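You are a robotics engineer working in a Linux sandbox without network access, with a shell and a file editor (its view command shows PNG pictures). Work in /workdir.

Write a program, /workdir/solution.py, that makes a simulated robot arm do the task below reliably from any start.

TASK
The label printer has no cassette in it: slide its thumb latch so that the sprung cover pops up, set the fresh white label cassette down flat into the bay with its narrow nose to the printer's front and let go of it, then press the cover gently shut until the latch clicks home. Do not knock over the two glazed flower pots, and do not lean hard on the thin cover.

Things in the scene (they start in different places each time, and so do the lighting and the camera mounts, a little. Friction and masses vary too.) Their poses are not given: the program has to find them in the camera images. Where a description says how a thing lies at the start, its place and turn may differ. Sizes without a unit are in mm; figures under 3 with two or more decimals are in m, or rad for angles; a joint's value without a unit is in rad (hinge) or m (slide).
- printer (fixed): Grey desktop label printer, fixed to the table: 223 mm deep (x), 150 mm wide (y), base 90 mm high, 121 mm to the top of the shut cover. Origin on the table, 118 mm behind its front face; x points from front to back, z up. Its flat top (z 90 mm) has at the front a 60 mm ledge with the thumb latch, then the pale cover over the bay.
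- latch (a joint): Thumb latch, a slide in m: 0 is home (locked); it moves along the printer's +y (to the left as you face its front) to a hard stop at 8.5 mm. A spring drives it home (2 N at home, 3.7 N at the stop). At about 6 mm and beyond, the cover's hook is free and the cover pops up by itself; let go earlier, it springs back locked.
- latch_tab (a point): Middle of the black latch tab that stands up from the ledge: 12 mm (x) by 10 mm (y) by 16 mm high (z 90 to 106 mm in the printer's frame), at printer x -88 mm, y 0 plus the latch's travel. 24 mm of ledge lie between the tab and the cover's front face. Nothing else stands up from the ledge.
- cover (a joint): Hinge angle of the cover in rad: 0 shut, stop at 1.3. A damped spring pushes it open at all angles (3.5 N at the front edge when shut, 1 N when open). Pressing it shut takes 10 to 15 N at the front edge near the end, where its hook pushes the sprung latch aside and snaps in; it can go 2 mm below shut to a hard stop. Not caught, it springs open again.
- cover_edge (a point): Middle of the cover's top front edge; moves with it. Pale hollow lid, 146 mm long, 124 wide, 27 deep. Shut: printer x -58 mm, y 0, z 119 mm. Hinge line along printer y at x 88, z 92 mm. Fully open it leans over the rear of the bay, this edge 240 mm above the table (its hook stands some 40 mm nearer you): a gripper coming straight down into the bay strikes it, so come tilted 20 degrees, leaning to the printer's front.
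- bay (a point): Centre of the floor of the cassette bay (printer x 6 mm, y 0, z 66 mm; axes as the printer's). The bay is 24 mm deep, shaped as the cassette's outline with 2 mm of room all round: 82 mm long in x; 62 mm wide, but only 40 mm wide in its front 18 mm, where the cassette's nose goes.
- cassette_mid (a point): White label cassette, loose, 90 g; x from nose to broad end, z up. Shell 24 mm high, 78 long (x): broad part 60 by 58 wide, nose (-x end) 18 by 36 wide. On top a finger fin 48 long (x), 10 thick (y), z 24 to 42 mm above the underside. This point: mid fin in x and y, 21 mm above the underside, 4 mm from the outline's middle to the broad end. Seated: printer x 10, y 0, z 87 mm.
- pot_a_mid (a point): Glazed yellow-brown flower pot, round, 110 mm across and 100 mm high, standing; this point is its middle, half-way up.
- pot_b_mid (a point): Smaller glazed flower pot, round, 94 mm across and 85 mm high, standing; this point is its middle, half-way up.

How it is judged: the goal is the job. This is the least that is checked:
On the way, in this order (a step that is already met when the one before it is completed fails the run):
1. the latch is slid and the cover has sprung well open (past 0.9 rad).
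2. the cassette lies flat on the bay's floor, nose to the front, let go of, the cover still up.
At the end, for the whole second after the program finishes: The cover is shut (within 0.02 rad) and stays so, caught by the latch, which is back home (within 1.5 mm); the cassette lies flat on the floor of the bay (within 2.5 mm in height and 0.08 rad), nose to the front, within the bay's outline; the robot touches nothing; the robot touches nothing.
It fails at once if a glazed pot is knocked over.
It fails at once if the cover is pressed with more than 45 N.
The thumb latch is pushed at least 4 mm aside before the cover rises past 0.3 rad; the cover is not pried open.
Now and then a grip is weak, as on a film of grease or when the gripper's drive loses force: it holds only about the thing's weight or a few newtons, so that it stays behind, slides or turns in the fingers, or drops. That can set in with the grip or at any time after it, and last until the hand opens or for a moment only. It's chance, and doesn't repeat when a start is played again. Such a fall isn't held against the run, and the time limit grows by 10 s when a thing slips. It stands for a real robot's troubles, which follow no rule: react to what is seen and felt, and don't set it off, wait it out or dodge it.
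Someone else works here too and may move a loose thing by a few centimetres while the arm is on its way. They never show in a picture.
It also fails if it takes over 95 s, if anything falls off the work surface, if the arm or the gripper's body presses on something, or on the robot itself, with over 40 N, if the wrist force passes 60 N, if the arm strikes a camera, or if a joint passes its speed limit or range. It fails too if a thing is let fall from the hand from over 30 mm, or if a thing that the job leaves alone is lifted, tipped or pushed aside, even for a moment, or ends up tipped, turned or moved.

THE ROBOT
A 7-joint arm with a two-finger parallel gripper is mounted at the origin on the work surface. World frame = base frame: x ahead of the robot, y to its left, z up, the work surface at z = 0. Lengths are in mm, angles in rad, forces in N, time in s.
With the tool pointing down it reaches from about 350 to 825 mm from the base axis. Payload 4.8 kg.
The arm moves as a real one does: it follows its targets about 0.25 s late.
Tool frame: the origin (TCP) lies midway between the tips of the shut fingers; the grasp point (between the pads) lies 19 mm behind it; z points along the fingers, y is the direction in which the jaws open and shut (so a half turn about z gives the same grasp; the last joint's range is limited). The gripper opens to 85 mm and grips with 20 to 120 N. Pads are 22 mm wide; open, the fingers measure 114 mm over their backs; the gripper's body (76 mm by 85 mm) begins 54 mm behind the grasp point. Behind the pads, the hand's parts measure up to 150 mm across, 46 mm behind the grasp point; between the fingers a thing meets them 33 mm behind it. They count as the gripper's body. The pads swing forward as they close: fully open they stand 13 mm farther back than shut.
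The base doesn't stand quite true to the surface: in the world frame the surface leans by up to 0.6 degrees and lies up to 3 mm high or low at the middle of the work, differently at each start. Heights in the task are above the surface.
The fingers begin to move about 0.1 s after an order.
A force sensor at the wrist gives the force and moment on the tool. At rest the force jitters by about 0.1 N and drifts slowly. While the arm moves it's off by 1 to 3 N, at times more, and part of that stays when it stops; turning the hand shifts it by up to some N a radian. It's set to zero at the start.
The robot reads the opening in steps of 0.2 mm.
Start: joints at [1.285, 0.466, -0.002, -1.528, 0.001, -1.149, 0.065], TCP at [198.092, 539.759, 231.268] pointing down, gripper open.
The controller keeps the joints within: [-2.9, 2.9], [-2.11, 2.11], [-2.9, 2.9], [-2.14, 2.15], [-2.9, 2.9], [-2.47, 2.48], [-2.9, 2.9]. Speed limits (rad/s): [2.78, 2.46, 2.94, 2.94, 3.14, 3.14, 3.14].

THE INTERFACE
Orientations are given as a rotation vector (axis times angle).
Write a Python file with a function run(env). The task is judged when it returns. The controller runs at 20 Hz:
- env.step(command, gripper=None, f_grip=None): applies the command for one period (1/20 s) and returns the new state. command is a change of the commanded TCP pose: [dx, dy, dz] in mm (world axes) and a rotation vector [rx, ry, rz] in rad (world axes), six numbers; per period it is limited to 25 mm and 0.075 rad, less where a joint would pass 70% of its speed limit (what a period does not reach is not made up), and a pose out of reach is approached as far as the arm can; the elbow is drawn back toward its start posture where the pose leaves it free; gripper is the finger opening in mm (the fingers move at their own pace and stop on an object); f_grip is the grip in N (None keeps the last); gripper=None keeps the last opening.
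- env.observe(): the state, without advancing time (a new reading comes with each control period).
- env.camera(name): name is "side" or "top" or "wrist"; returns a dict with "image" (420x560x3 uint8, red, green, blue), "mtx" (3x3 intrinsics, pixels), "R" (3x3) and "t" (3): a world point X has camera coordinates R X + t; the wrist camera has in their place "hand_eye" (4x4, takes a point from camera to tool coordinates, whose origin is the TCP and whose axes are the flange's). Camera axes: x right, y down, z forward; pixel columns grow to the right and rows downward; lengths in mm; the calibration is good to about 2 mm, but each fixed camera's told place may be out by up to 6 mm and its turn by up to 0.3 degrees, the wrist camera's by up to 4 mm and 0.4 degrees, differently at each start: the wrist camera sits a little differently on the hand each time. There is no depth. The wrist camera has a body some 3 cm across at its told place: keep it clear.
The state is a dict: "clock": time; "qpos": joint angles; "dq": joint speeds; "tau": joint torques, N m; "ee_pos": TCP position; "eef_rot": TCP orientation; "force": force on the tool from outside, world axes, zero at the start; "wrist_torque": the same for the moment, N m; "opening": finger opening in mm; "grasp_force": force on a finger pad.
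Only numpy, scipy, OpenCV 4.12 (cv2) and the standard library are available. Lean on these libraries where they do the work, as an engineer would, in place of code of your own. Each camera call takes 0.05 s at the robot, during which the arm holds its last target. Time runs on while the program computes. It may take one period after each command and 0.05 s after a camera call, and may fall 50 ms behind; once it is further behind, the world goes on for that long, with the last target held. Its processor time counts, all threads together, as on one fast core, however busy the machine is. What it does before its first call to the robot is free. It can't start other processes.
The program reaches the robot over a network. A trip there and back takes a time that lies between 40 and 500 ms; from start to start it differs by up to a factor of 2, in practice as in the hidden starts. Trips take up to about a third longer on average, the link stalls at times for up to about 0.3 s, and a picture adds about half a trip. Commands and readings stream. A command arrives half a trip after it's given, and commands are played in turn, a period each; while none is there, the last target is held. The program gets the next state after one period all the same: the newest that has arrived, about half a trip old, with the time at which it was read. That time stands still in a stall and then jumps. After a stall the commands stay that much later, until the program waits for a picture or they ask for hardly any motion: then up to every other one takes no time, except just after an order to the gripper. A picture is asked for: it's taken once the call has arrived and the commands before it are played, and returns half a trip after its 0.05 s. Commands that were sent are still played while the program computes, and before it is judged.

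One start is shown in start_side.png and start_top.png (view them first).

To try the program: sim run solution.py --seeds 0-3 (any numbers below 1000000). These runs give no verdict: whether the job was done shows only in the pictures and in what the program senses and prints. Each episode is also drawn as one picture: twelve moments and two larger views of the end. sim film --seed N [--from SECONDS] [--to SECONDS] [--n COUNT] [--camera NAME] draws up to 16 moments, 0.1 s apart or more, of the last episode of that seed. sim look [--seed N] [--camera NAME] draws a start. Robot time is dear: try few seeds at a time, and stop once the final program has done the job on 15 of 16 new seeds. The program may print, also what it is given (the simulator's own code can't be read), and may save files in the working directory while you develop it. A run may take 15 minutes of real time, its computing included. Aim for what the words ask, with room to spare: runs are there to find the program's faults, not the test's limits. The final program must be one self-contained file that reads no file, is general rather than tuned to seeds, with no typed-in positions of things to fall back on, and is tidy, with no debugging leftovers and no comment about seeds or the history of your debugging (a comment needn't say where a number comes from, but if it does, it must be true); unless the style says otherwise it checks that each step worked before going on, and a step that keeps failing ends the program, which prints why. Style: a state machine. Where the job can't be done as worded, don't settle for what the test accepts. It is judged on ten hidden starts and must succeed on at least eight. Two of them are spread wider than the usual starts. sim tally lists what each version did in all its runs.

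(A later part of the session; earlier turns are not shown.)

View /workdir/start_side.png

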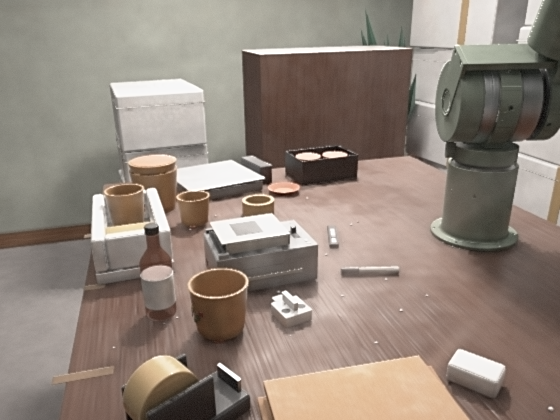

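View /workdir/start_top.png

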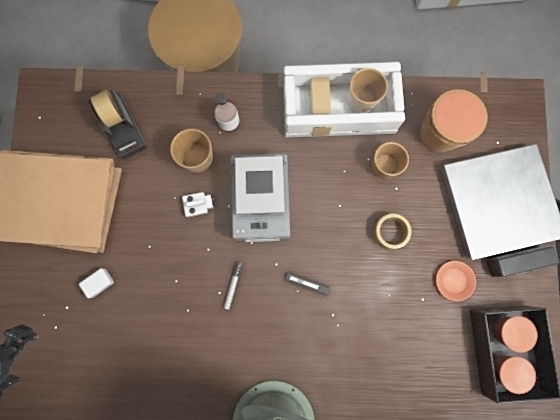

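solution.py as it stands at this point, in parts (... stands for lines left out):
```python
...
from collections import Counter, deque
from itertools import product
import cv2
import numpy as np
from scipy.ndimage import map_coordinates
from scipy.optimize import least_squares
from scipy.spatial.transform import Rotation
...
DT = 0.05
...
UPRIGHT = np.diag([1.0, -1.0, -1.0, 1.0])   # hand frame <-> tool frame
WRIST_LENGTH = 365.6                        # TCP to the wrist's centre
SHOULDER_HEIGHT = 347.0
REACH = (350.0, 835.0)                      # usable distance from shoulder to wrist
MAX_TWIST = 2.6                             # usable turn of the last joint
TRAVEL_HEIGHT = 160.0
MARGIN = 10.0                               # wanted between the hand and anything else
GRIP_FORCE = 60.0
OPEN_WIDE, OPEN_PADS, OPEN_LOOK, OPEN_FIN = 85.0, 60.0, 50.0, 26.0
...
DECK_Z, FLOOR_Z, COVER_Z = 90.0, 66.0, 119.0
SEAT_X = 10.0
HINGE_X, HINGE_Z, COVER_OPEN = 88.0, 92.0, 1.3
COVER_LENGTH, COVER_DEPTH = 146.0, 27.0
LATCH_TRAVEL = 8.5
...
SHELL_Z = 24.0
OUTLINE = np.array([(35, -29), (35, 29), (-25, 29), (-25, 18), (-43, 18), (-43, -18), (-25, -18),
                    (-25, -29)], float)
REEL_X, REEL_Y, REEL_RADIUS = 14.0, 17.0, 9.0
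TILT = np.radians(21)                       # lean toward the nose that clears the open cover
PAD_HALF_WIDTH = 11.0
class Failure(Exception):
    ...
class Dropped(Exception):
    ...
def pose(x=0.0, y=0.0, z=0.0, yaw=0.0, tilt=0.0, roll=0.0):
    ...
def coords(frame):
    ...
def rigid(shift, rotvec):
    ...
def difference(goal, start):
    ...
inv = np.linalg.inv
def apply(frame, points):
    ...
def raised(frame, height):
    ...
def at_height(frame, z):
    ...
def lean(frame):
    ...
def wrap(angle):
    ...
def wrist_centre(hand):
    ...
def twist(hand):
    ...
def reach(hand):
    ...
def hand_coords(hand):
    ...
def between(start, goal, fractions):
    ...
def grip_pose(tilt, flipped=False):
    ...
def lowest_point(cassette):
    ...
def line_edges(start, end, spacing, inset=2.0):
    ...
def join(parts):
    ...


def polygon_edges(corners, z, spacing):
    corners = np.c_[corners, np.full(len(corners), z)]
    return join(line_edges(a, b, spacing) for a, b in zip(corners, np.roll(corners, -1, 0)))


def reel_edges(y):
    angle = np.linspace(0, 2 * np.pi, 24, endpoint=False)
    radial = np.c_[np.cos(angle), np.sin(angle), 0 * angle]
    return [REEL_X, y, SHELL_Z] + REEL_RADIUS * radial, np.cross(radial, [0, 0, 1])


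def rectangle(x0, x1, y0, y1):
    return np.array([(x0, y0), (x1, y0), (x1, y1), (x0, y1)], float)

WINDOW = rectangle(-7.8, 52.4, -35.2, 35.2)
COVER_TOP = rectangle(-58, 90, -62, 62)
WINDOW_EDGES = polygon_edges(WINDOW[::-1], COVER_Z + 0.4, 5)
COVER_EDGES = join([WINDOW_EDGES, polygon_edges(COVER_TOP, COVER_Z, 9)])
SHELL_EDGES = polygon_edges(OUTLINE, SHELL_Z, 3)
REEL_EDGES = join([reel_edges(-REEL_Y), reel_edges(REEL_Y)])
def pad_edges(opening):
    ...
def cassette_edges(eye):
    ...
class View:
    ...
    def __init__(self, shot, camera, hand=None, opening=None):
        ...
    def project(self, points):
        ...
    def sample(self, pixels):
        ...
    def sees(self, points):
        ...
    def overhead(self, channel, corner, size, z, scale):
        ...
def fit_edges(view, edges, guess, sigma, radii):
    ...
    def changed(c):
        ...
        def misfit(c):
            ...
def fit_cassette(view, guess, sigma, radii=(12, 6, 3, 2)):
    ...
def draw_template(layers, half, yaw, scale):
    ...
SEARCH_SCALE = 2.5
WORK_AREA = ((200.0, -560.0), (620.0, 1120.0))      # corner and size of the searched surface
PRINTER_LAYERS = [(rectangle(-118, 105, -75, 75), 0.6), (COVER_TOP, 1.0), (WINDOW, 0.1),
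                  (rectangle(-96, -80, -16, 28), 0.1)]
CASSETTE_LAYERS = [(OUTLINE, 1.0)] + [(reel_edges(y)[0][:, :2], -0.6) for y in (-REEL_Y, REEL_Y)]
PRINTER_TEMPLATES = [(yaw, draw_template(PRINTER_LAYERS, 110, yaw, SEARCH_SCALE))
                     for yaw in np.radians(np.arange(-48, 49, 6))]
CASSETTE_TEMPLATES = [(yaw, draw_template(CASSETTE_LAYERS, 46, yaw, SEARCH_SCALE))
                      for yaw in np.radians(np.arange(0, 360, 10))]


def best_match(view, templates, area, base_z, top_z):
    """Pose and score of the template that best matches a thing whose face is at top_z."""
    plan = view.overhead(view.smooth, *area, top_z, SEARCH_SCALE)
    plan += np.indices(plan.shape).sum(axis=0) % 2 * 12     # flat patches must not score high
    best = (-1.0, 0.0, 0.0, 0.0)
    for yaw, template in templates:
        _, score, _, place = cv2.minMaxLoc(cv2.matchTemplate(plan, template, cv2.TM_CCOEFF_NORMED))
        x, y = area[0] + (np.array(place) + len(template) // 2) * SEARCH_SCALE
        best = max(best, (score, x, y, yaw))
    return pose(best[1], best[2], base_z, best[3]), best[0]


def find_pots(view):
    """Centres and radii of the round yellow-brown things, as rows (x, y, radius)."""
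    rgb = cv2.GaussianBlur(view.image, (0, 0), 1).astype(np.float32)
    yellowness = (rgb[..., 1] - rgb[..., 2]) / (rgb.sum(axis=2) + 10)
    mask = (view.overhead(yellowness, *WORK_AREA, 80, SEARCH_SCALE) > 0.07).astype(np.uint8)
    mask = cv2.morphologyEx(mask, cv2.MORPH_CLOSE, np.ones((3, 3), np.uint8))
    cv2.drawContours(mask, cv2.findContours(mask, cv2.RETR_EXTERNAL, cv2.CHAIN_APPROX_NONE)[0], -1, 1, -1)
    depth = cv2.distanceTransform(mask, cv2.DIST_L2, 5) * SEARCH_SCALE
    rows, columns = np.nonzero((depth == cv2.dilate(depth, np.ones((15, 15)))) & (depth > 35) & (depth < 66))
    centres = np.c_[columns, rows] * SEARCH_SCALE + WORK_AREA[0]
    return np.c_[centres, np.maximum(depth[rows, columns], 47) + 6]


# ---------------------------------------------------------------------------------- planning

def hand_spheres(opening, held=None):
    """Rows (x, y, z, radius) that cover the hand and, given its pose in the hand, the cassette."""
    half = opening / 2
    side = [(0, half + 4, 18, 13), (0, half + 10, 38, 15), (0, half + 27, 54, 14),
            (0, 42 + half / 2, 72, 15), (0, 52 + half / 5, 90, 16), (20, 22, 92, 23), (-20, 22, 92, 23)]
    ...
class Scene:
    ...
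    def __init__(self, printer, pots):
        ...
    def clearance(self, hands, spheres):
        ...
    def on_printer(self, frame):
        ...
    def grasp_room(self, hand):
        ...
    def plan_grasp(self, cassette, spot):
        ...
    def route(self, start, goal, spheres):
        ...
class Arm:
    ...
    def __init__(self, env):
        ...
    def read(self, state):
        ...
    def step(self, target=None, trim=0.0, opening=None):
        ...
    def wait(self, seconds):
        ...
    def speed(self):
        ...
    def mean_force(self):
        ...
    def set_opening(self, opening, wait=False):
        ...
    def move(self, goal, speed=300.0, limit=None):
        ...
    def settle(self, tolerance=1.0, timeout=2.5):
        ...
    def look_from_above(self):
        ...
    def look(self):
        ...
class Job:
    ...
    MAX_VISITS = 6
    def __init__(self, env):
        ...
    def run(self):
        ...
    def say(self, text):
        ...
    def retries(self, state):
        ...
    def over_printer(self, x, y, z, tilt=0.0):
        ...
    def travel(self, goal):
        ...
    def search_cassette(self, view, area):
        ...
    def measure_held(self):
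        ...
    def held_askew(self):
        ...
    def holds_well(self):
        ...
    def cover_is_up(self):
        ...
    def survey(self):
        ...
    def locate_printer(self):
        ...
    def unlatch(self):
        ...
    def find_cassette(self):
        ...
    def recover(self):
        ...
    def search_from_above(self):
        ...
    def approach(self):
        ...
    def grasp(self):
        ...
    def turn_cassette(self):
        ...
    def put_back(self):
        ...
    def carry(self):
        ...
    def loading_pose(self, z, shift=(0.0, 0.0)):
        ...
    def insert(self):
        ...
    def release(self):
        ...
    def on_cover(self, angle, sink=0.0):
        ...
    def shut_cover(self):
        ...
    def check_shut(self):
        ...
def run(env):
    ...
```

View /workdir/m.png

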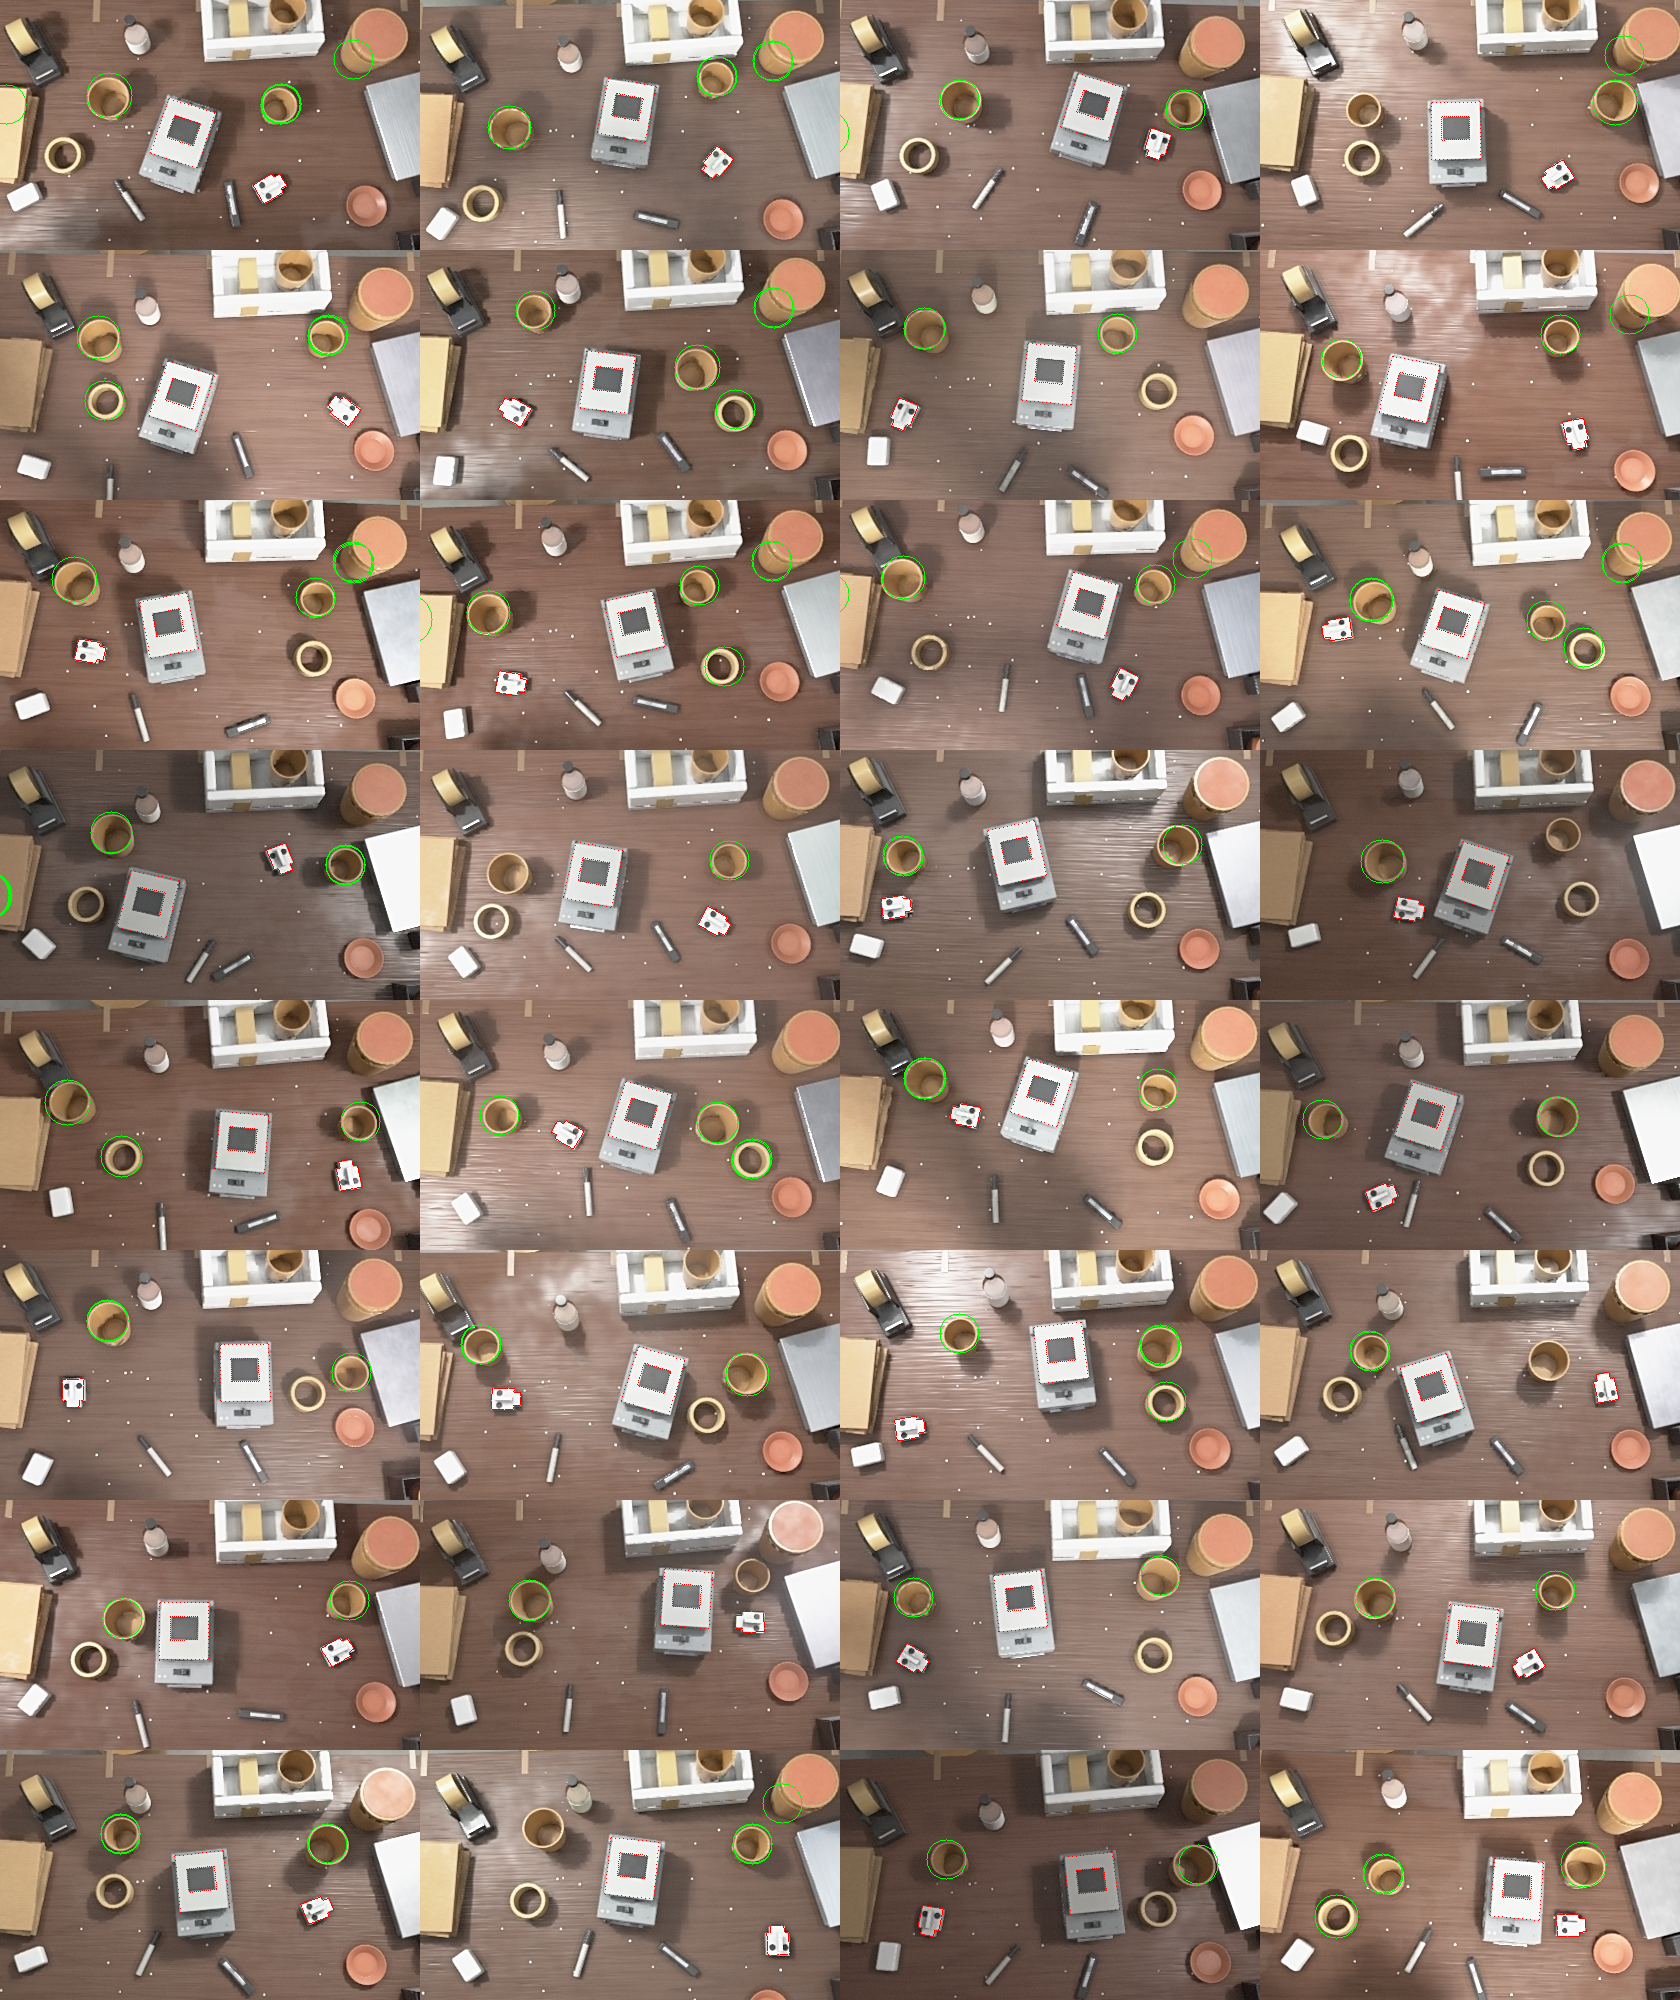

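```bash
cd /workdir; python3 - <<'E'
s=open('solution.py').read()
a=s.index("def find_pots");b=s.index("# ---------------------------------------------------------------------------------- planning")
s=s[:a]+'''def find_pots(view):
    """Rows (x, y, radius to keep out of) for the round yellow-brown things of a pot's size."""
    rgb = cv2.GaussianBlur(view.image, (0, 0), 1).astype(np.float32)
    yellowness = view.overhead((rgb[..., 1] - rgb[..., 2]) / (rgb.sum(axis=2) + 10), *WORK_AREA, 80, SEARCH_SCALE)
    yellowness = np.clip(yellowness - np.median(yellowness), -0.01, 0.06)
    scores = np.array([cv2.matchTemplate(yellowness, t, cv2.TM_CCOEFF_NORMED) for t in POT_TEMPLATES])
    score = scores.max(axis=0)
    rows, columns = np.nonzero((score == cv2.dilate(score, np.ones((21, 21)))) & (score > 0.6))
    centres = (np.c_[columns, rows] + len(POT_TEMPLATES[0]) // 2) * SEARCH_SCALE + WORK_AREA[0]
    return np.c_[centres, POT_RADII[scores.argmax(axis=0)[rows, columns]] + 6]


'''+s[b:]
s=s.replace('''

def best_match''','''POT_RADII = np.array([47.0, 55.0])
POT_TEMPLATES = [draw_template([(radius * circle(24), 1.0)], 66, 0.0, SEARCH_SCALE) for radius in POT_RADII]


def best_match''')
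s=s.replace('''def reel_edges(y):
    angle = np.linspace(0, 2 * np.pi, 24, endpoint=False)
    radial = np.c_[np.cos(angle), np.sin(angle), 0 * angle]
''','''def circle(count):
    angle = np.linspace(0, 2 * np.pi, count, endpoint=False)
    return np.c_[np.cos(angle), np.sin(angle)]


def reel_edges(y):
    radial = np.c_[circle(24), np.zeros(24)]
''')
open('solution.py','w').write(s)
E
OMP_NUM_THREADS=1 python3 t1.py >/dev/null; cat > t2.py <<'E'
import pickle,glob,time
import solution as S
from solution import *
np.set_printoptions(precision=3,suppress=True,linewidth=200)
def V(p,corr=np.eye(4),bare=False):
    h=rigid(p['s']['ee_pos'],p['s']['eef_rot'])@UPRIGHT
    v=View(p,h@corr@UPRIGHT@p['hand_eye'],None if bare else h,p['s']['opening']);return v,h
P1=pickle.load(open('d/p1.pkl','rb'))[1];P2=pickle.load(open('d/p2.pkl','rb'))[1];P3=pickle.load(open('d/p3.pkl','rb'))[1]
for p in P3[2::-2]:
    v,h=V(p,bare=True);H,s=fit_edges(v,pad_edges(v.opening),h,(3,3,3,.002,.002,.004),(14,6,3,2));corr=inv(H)@h;print('pad',s,coords(corr))
im=cv2.resize(p['image'][...,::-1],None,fx=5,fy=5,interpolation=cv2.INTER_CUBIC)
for u in v.project(apply(H,pad_edges(v.opening)[0])): cv2.circle(im,tuple(((u+.5)*5).astype(int)),2,(0,0,255),-1)
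cv2.imwrite('m2.png',im[1250:1900,700:2000])
top=pose(z=119);ed=(apply(inv(top),COVER_EDGES[0]),COVER_EDGES[1]);G=pose(541.6,43.1,2,-.338)
for p in P2[:11]+P2[-1:]+P3:
    v,h=V(p,corr);t=time.process_time();F,s=fit_edges(v,ed,G@top,(5,5,5,.005,.005,.05),(5,3,2));print(p['tag'],round(s,2),coords(F),round(time.process_time()-t,3))
Pr=F@inv(top)
for p in P2:
    if p['tag'] in('o1','o2','o3','o4'):
        v,h=V(p,corr);e=polygon_edges(np.array([(41,-31),(41,31),(-23,31),(-23,20),(-41,20),(-41,-20),(-23,-20),(-23,-31)])[::-1]+[6.,0],90,3)
        k=abs(e[0][:,0]-47)>.1
        F,s=fit_edges(v,(e[0][k],e[1][k]),Pr,(3,3,.1,.0001,.0001,.01),(3,2,2));print(p['tag'],s,coords(inv(Pr)@F))
for p in P1[7:11]:
    v,h=V(p,corr);g,sc=best_match(v,CASSETTE_TEMPLATES,(np.array([270.,-340]),(300,300)),0,24)
    F,s=fit_cassette(v,g,(5,5,4,.01,.01,.1),(8,5,3,2));print(p['tag'],sc,s,coords(F))
    e=cassette_edges(apply(inv(F),v.camera[:3,3]));n=len(SHELL_EDGES[0]);F,s=fit_edges(v,(e[0][:n],e[1][:n]),F,(5,5,4,.005,.005,.1),(3,2));print('  outline',s,coords(F))
    for y in(-17,17):
        R,s=fit_edges(v,reel_edges(y),F,(3,3,9,1e-4,1e-4,1e-4),(3,2));c=apply(inv(F),apply(R,[REEL_X,y,24]));eye=apply(inv(F),v.camera[:3,3]);k=(eye[2]-24)/(eye[2]-c[2]);print('   reel',s,eye+(c-eye)*k,9*k)
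E
OMP_NUM_THREADS=1 python3 t2.py
```

View /workdir/m.png

View /workdir/m2.png

```text
pad 0.8709677419354839 [ 2.262  1.374 -1.798 -0.003  0.    -0.001]
pad 0.8709677419354839 [ 2.262  1.375 -1.802 -0.003  0.    -0.001]
a 1.0 [540.83   43.223 118.834  -0.342  -0.003   0.003] 0.008
a 1.0 [541.072  43.328 118.92   -0.343  -0.001   0.005] 0.007
c 1.0 [541.42   42.452 119.382  -0.342  -0.009   0.005] 0.009
c 1.0 [541.253  42.418 119.429  -0.342  -0.009   0.004] 0.009
d 1.0 [542.     43.623 119.856  -0.343  -0.003  -0.001] 0.01
d 1.0 [542.088  43.643 119.889  -0.343  -0.002  -0.001] 0.008
e 1.0 [542.35   44.347 119.586  -0.34   -0.002   0.008] 0.008
e 1.0 [542.268  44.197 119.481  -0.34   -0.003   0.007] 0.009
b 0.93 [541.409  43.236 119.526  -0.342  -0.002   0.005] 0.008
b 0.92 [541.43   43.269 119.507  -0.342  -0.003   0.003] 0.007
l0 0.96 [541.442  43.183 120.187  -0.344   0.002   0.004] 0.01
end 1.0 [541.182  43.282 119.426  -0.342   0.002   0.004] 0.008
pad60 1.0 [541.505  44.28  119.395  -0.339  -0.      0.003] 0.009
pad70 1.0 [541.458  44.281 119.204  -0.339  -0.      0.004] 0.009
pad60 1.0 [541.488  44.333 119.14   -0.339  -0.      0.004] 0.009
pad85 1.0 [541.686  44.3   120.035  -0.338  -0.005   0.004] 0.009
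o1 0.7619047619047619 [ 0.229 -1.001 -0.116 -0.002 -0.    -0.   ]
o2 0.7213114754098361 [ 0.043  0.073 -0.02  -0.002 -0.    -0.   ]
o3 0.8478260869565217 [ 0.124  0.215 -0.032 -0.001 -0.    -0.   ]
o4 0.6712328767123288 [ 0.683 -1.875 -0.057  0.    -0.     0.   ]
c0 0.7950868010520935 0.9197080291970803 [ 417.874 -190.096   -3.299    2.088    0.002    0.039]
  outline 0.9438202247191011 [ 417.801 -190.221   -2.776    2.089    0.004    0.05 ]
   reel 1.0 [ 14.051 -17.03   24.   ] 8.85953685327034
   reel 0.9583333333333334 [13.982 17.076 24.   ] 8.750965394157479
c1 0.7661033272743225 0.9461538461538461 [ 421.233 -191.087   -1.722    2.082    0.021    0.003]
  outline 0.975609756097561 [ 421.203 -191.117   -2.       2.079    0.022    0.008]
   reel 1.0 [ 14.058 -16.804  24.   ] 9.046700705579944
   reel 0.7916666666666666 [13.925 17.728 24.   ] 8.86702990421282
c2 0.7737114429473877 1.0 [ 419.    -189.934   -1.543    2.085    0.01     0.002]
  outline 1.0 [ 418.973 -189.874   -1.391    2.084    0.01     0.002]
   reel 1.0 [ 13.825 -17.024  24.   ] 8.896514780996789
   reel 1.0 [13.809 17.151 24.   ] 8.851383275804137
c3 0.7229876518249512 1.0 [ 418.981 -189.725   -1.766    2.086    0.014    0.002]
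  outline 1.0 [ 418.971 -189.728   -1.857    2.086    0.012    0.002]
   reel 1.0 [ 13.892 -17.153  24.   ] 9.004094298741686
   reel 1.0 [13.902 17.189 24.   ] 8.959599490027733
```

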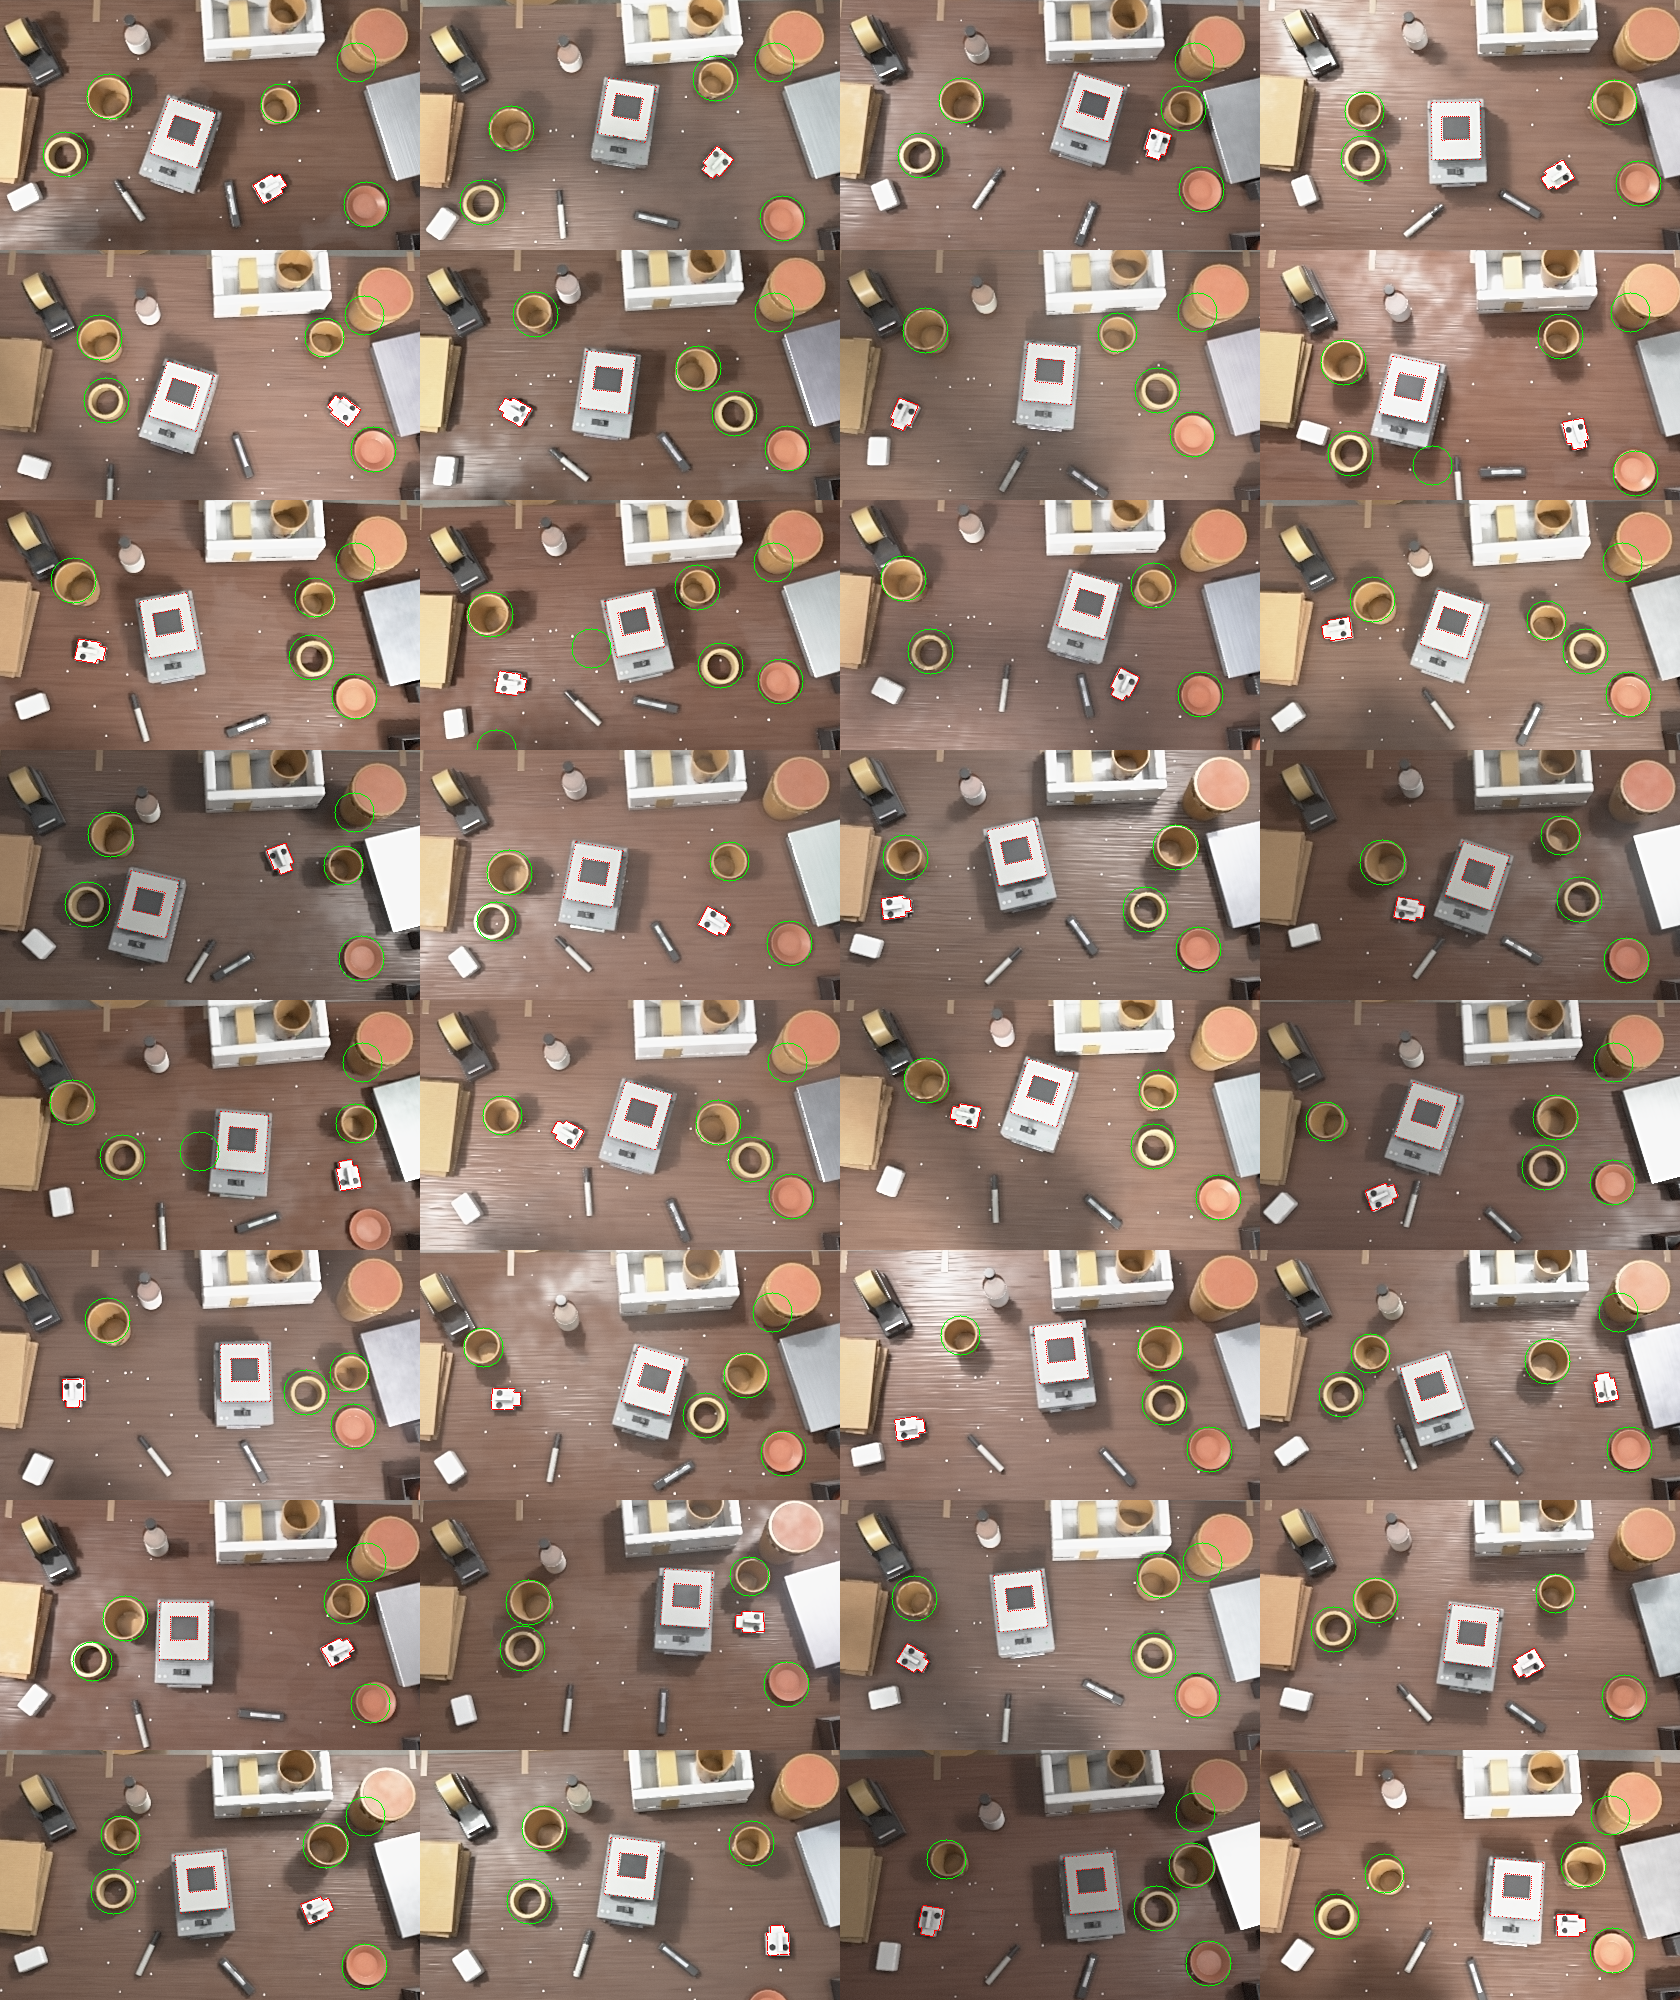

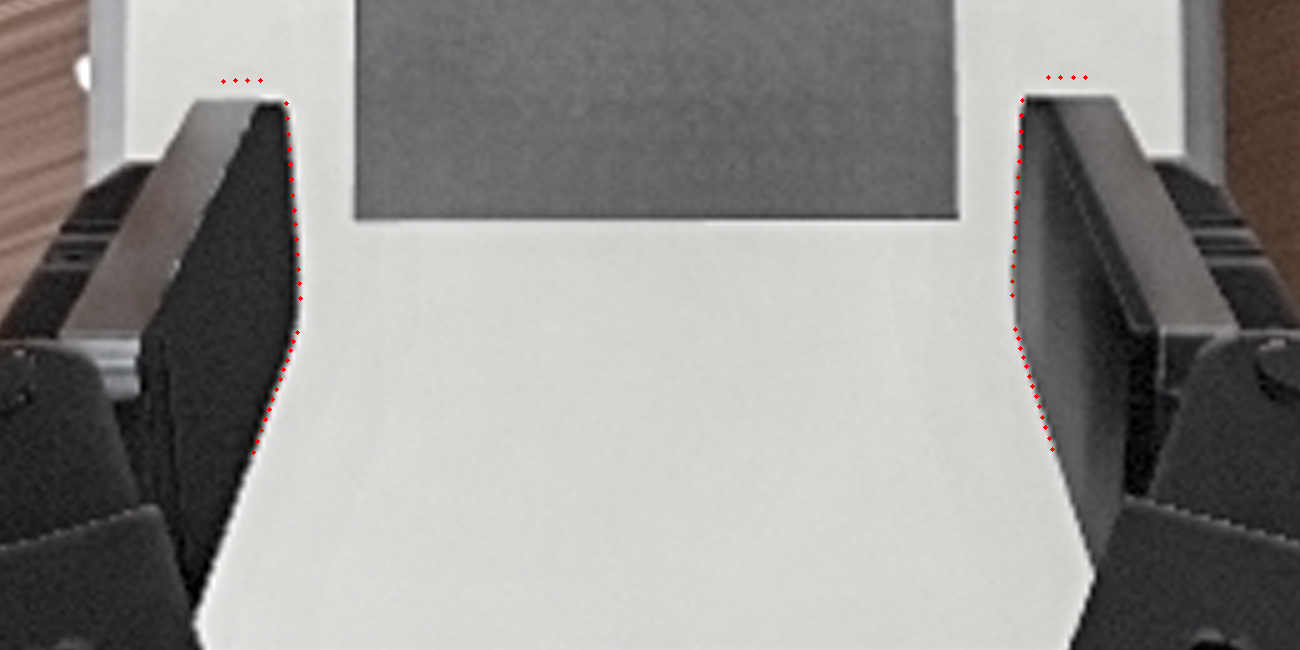

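```bash
cd /workdir; cat > t3.py <<'E'
exec(open('t2.py').read().split("for p in P3[2::-2]")[0])
def pe(op,dy,xf,xr,z=5.2):
    y=op/2+dy
    corners = [(xf, y + 7, z), (xf, y, z), (xr, y, z), (xr, y, z + 20)]
    mirrored = [(cx, -cy, cz) for cx, cy, cz in corners[::-1]]
    return join(line_edges(a, b, 1.5) for side in (corners, mirrored) for a, b in zip(side, side[1:]))
p=P3[0];v,h=V(p,bare=True)
def f(q):
    H,s=fit_edges(v,pe(v.opening,*q),h,(3,3,3,.002,.002,.004),(14,6,3,2));return coords(inv(H)@h),s
for dy in (-.6,-.45,-.3):
  for xf in (9.5,10,10.5):
    for xr in (-10,-10.5,-11,-11.5): print(dy,xf,xr,*f((dy,xf,xr)))
E
python3 t3.py
```

```text
-0.6 9.5 -10 [ 1.336  1.415 -4.144 -0.004 -0.    -0.001] 1.0
-0.6 9.5 -10.5 [ 1.079  1.424 -4.453 -0.003  0.    -0.001] 1.0
-0.6 9.5 -11 [ 0.759  1.436 -4.66  -0.002  0.001 -0.001] 0.9833333333333333
-0.6 9.5 -11.5 [ 0.06   1.421 -4.444 -0.004  0.    -0.001] 0.8709677419354839
-0.6 10 -10 [ 1.579  1.424 -4.454 -0.003  0.    -0.001] 1.0
-0.6 10 -10.5 [ 1.257  1.436 -4.66  -0.002  0.001 -0.001] 0.9833333333333333
-0.6 10 -11 [ 0.559  1.421 -4.444 -0.004  0.    -0.001] 0.8709677419354839
-0.6 10 -11.5 [ 0.062  1.424 -4.49  -0.004  0.    -0.001] 0.8709677419354839
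-0.6 10.5 -10 [ 1.755  1.436 -4.66  -0.002  0.001 -0.001] 0.9833333333333333
-0.6 10.5 -10.5 [ 1.058  1.422 -4.445 -0.004  0.    -0.001] 0.8709677419354839
-0.6 10.5 -11 [ 0.562  1.424 -4.49  -0.004  0.    -0.001] 0.8709677419354839
-0.6 10.5 -11.5 [-0.146  1.417 -4.236 -0.004 -0.    -0.001] 0.8709677419354839
-0.45 9.5 -10 [ 1.71   1.4   -3.41  -0.004 -0.    -0.001] 1.0
-0.45 9.5 -10.5 [ 1.454  1.41  -3.717 -0.003  0.    -0.001] 1.0
-0.45 9.5 -11 [ 1.175  1.421 -3.977 -0.003  0.001 -0.001] 0.9833333333333333
-0.45 9.5 -11.5 [ 0.498  1.41  -3.774 -0.004  0.001 -0.001] 0.8709677419354839
-0.45 10 -10 [ 1.954  1.411 -3.718 -0.003  0.    -0.001] 1.0
-0.45 10 -10.5 [ 1.674  1.421 -3.977 -0.003  0.001 -0.001] 0.9833333333333333
-0.45 10 -11 [ 0.997  1.41  -3.774 -0.004  0.    -0.001] 0.8709677419354839
-0.45 10 -11.5 [ 0.485  1.412 -3.813 -0.004  0.    -0.001] 0.8709677419354839
-0.45 10.5 -10 [ 2.173  1.421 -3.978 -0.003  0.001 -0.001] 0.9833333333333333
-0.45 10.5 -10.5 [ 1.496  1.41  -3.774 -0.004  0.    -0.001] 0.8709677419354839
-0.45 10.5 -11 [ 0.984  1.412 -3.813 -0.004  0.    -0.001] 0.8709677419354839
-0.45 10.5 -11.5 [ 0.3    1.408 -3.584 -0.004 -0.    -0.001] 0.8709677419354839
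-0.3 9.5 -10 [ 2.084  1.385 -2.68  -0.004 -0.    -0.001] 1.0
-0.3 9.5 -10.5 [ 1.831  1.395 -2.978 -0.004  0.    -0.001] 1.0
-0.3 9.5 -11 [ 1.563  1.406 -3.264 -0.003  0.001 -0.001] 1.0
-0.3 9.5 -11.5 [ 0.944  1.399 -3.118 -0.004  0.001 -0.001] 0.8709677419354839
-0.3 10 -10 [ 2.331  1.395 -2.978 -0.004  0.    -0.001] 1.0
-0.3 10 -10.5 [ 2.062  1.406 -3.265 -0.003  0.001 -0.001] 1.0
-0.3 10 -11 [ 1.442  1.399 -3.117 -0.004  0.001 -0.001] 0.8709677419354839
-0.3 10 -11.5 [ 0.907  1.399 -3.134 -0.004  0.    -0.001] 0.8709677419354839
-0.3 10.5 -10 [ 2.561  1.406 -3.265 -0.003  0.001 -0.001] 1.0
-0.3 10.5 -10.5 [ 1.941  1.399 -3.117 -0.004  0.001 -0.001] 0.8709677419354839
-0.3 10.5 -11 [ 1.407  1.399 -3.134 -0.004  0.    -0.001] 0.8709677419354839
-0.3 10.5 -11.5 [ 0.882  1.403 -3.113 -0.003  0.    -0.001] 0.8709677419354839
```

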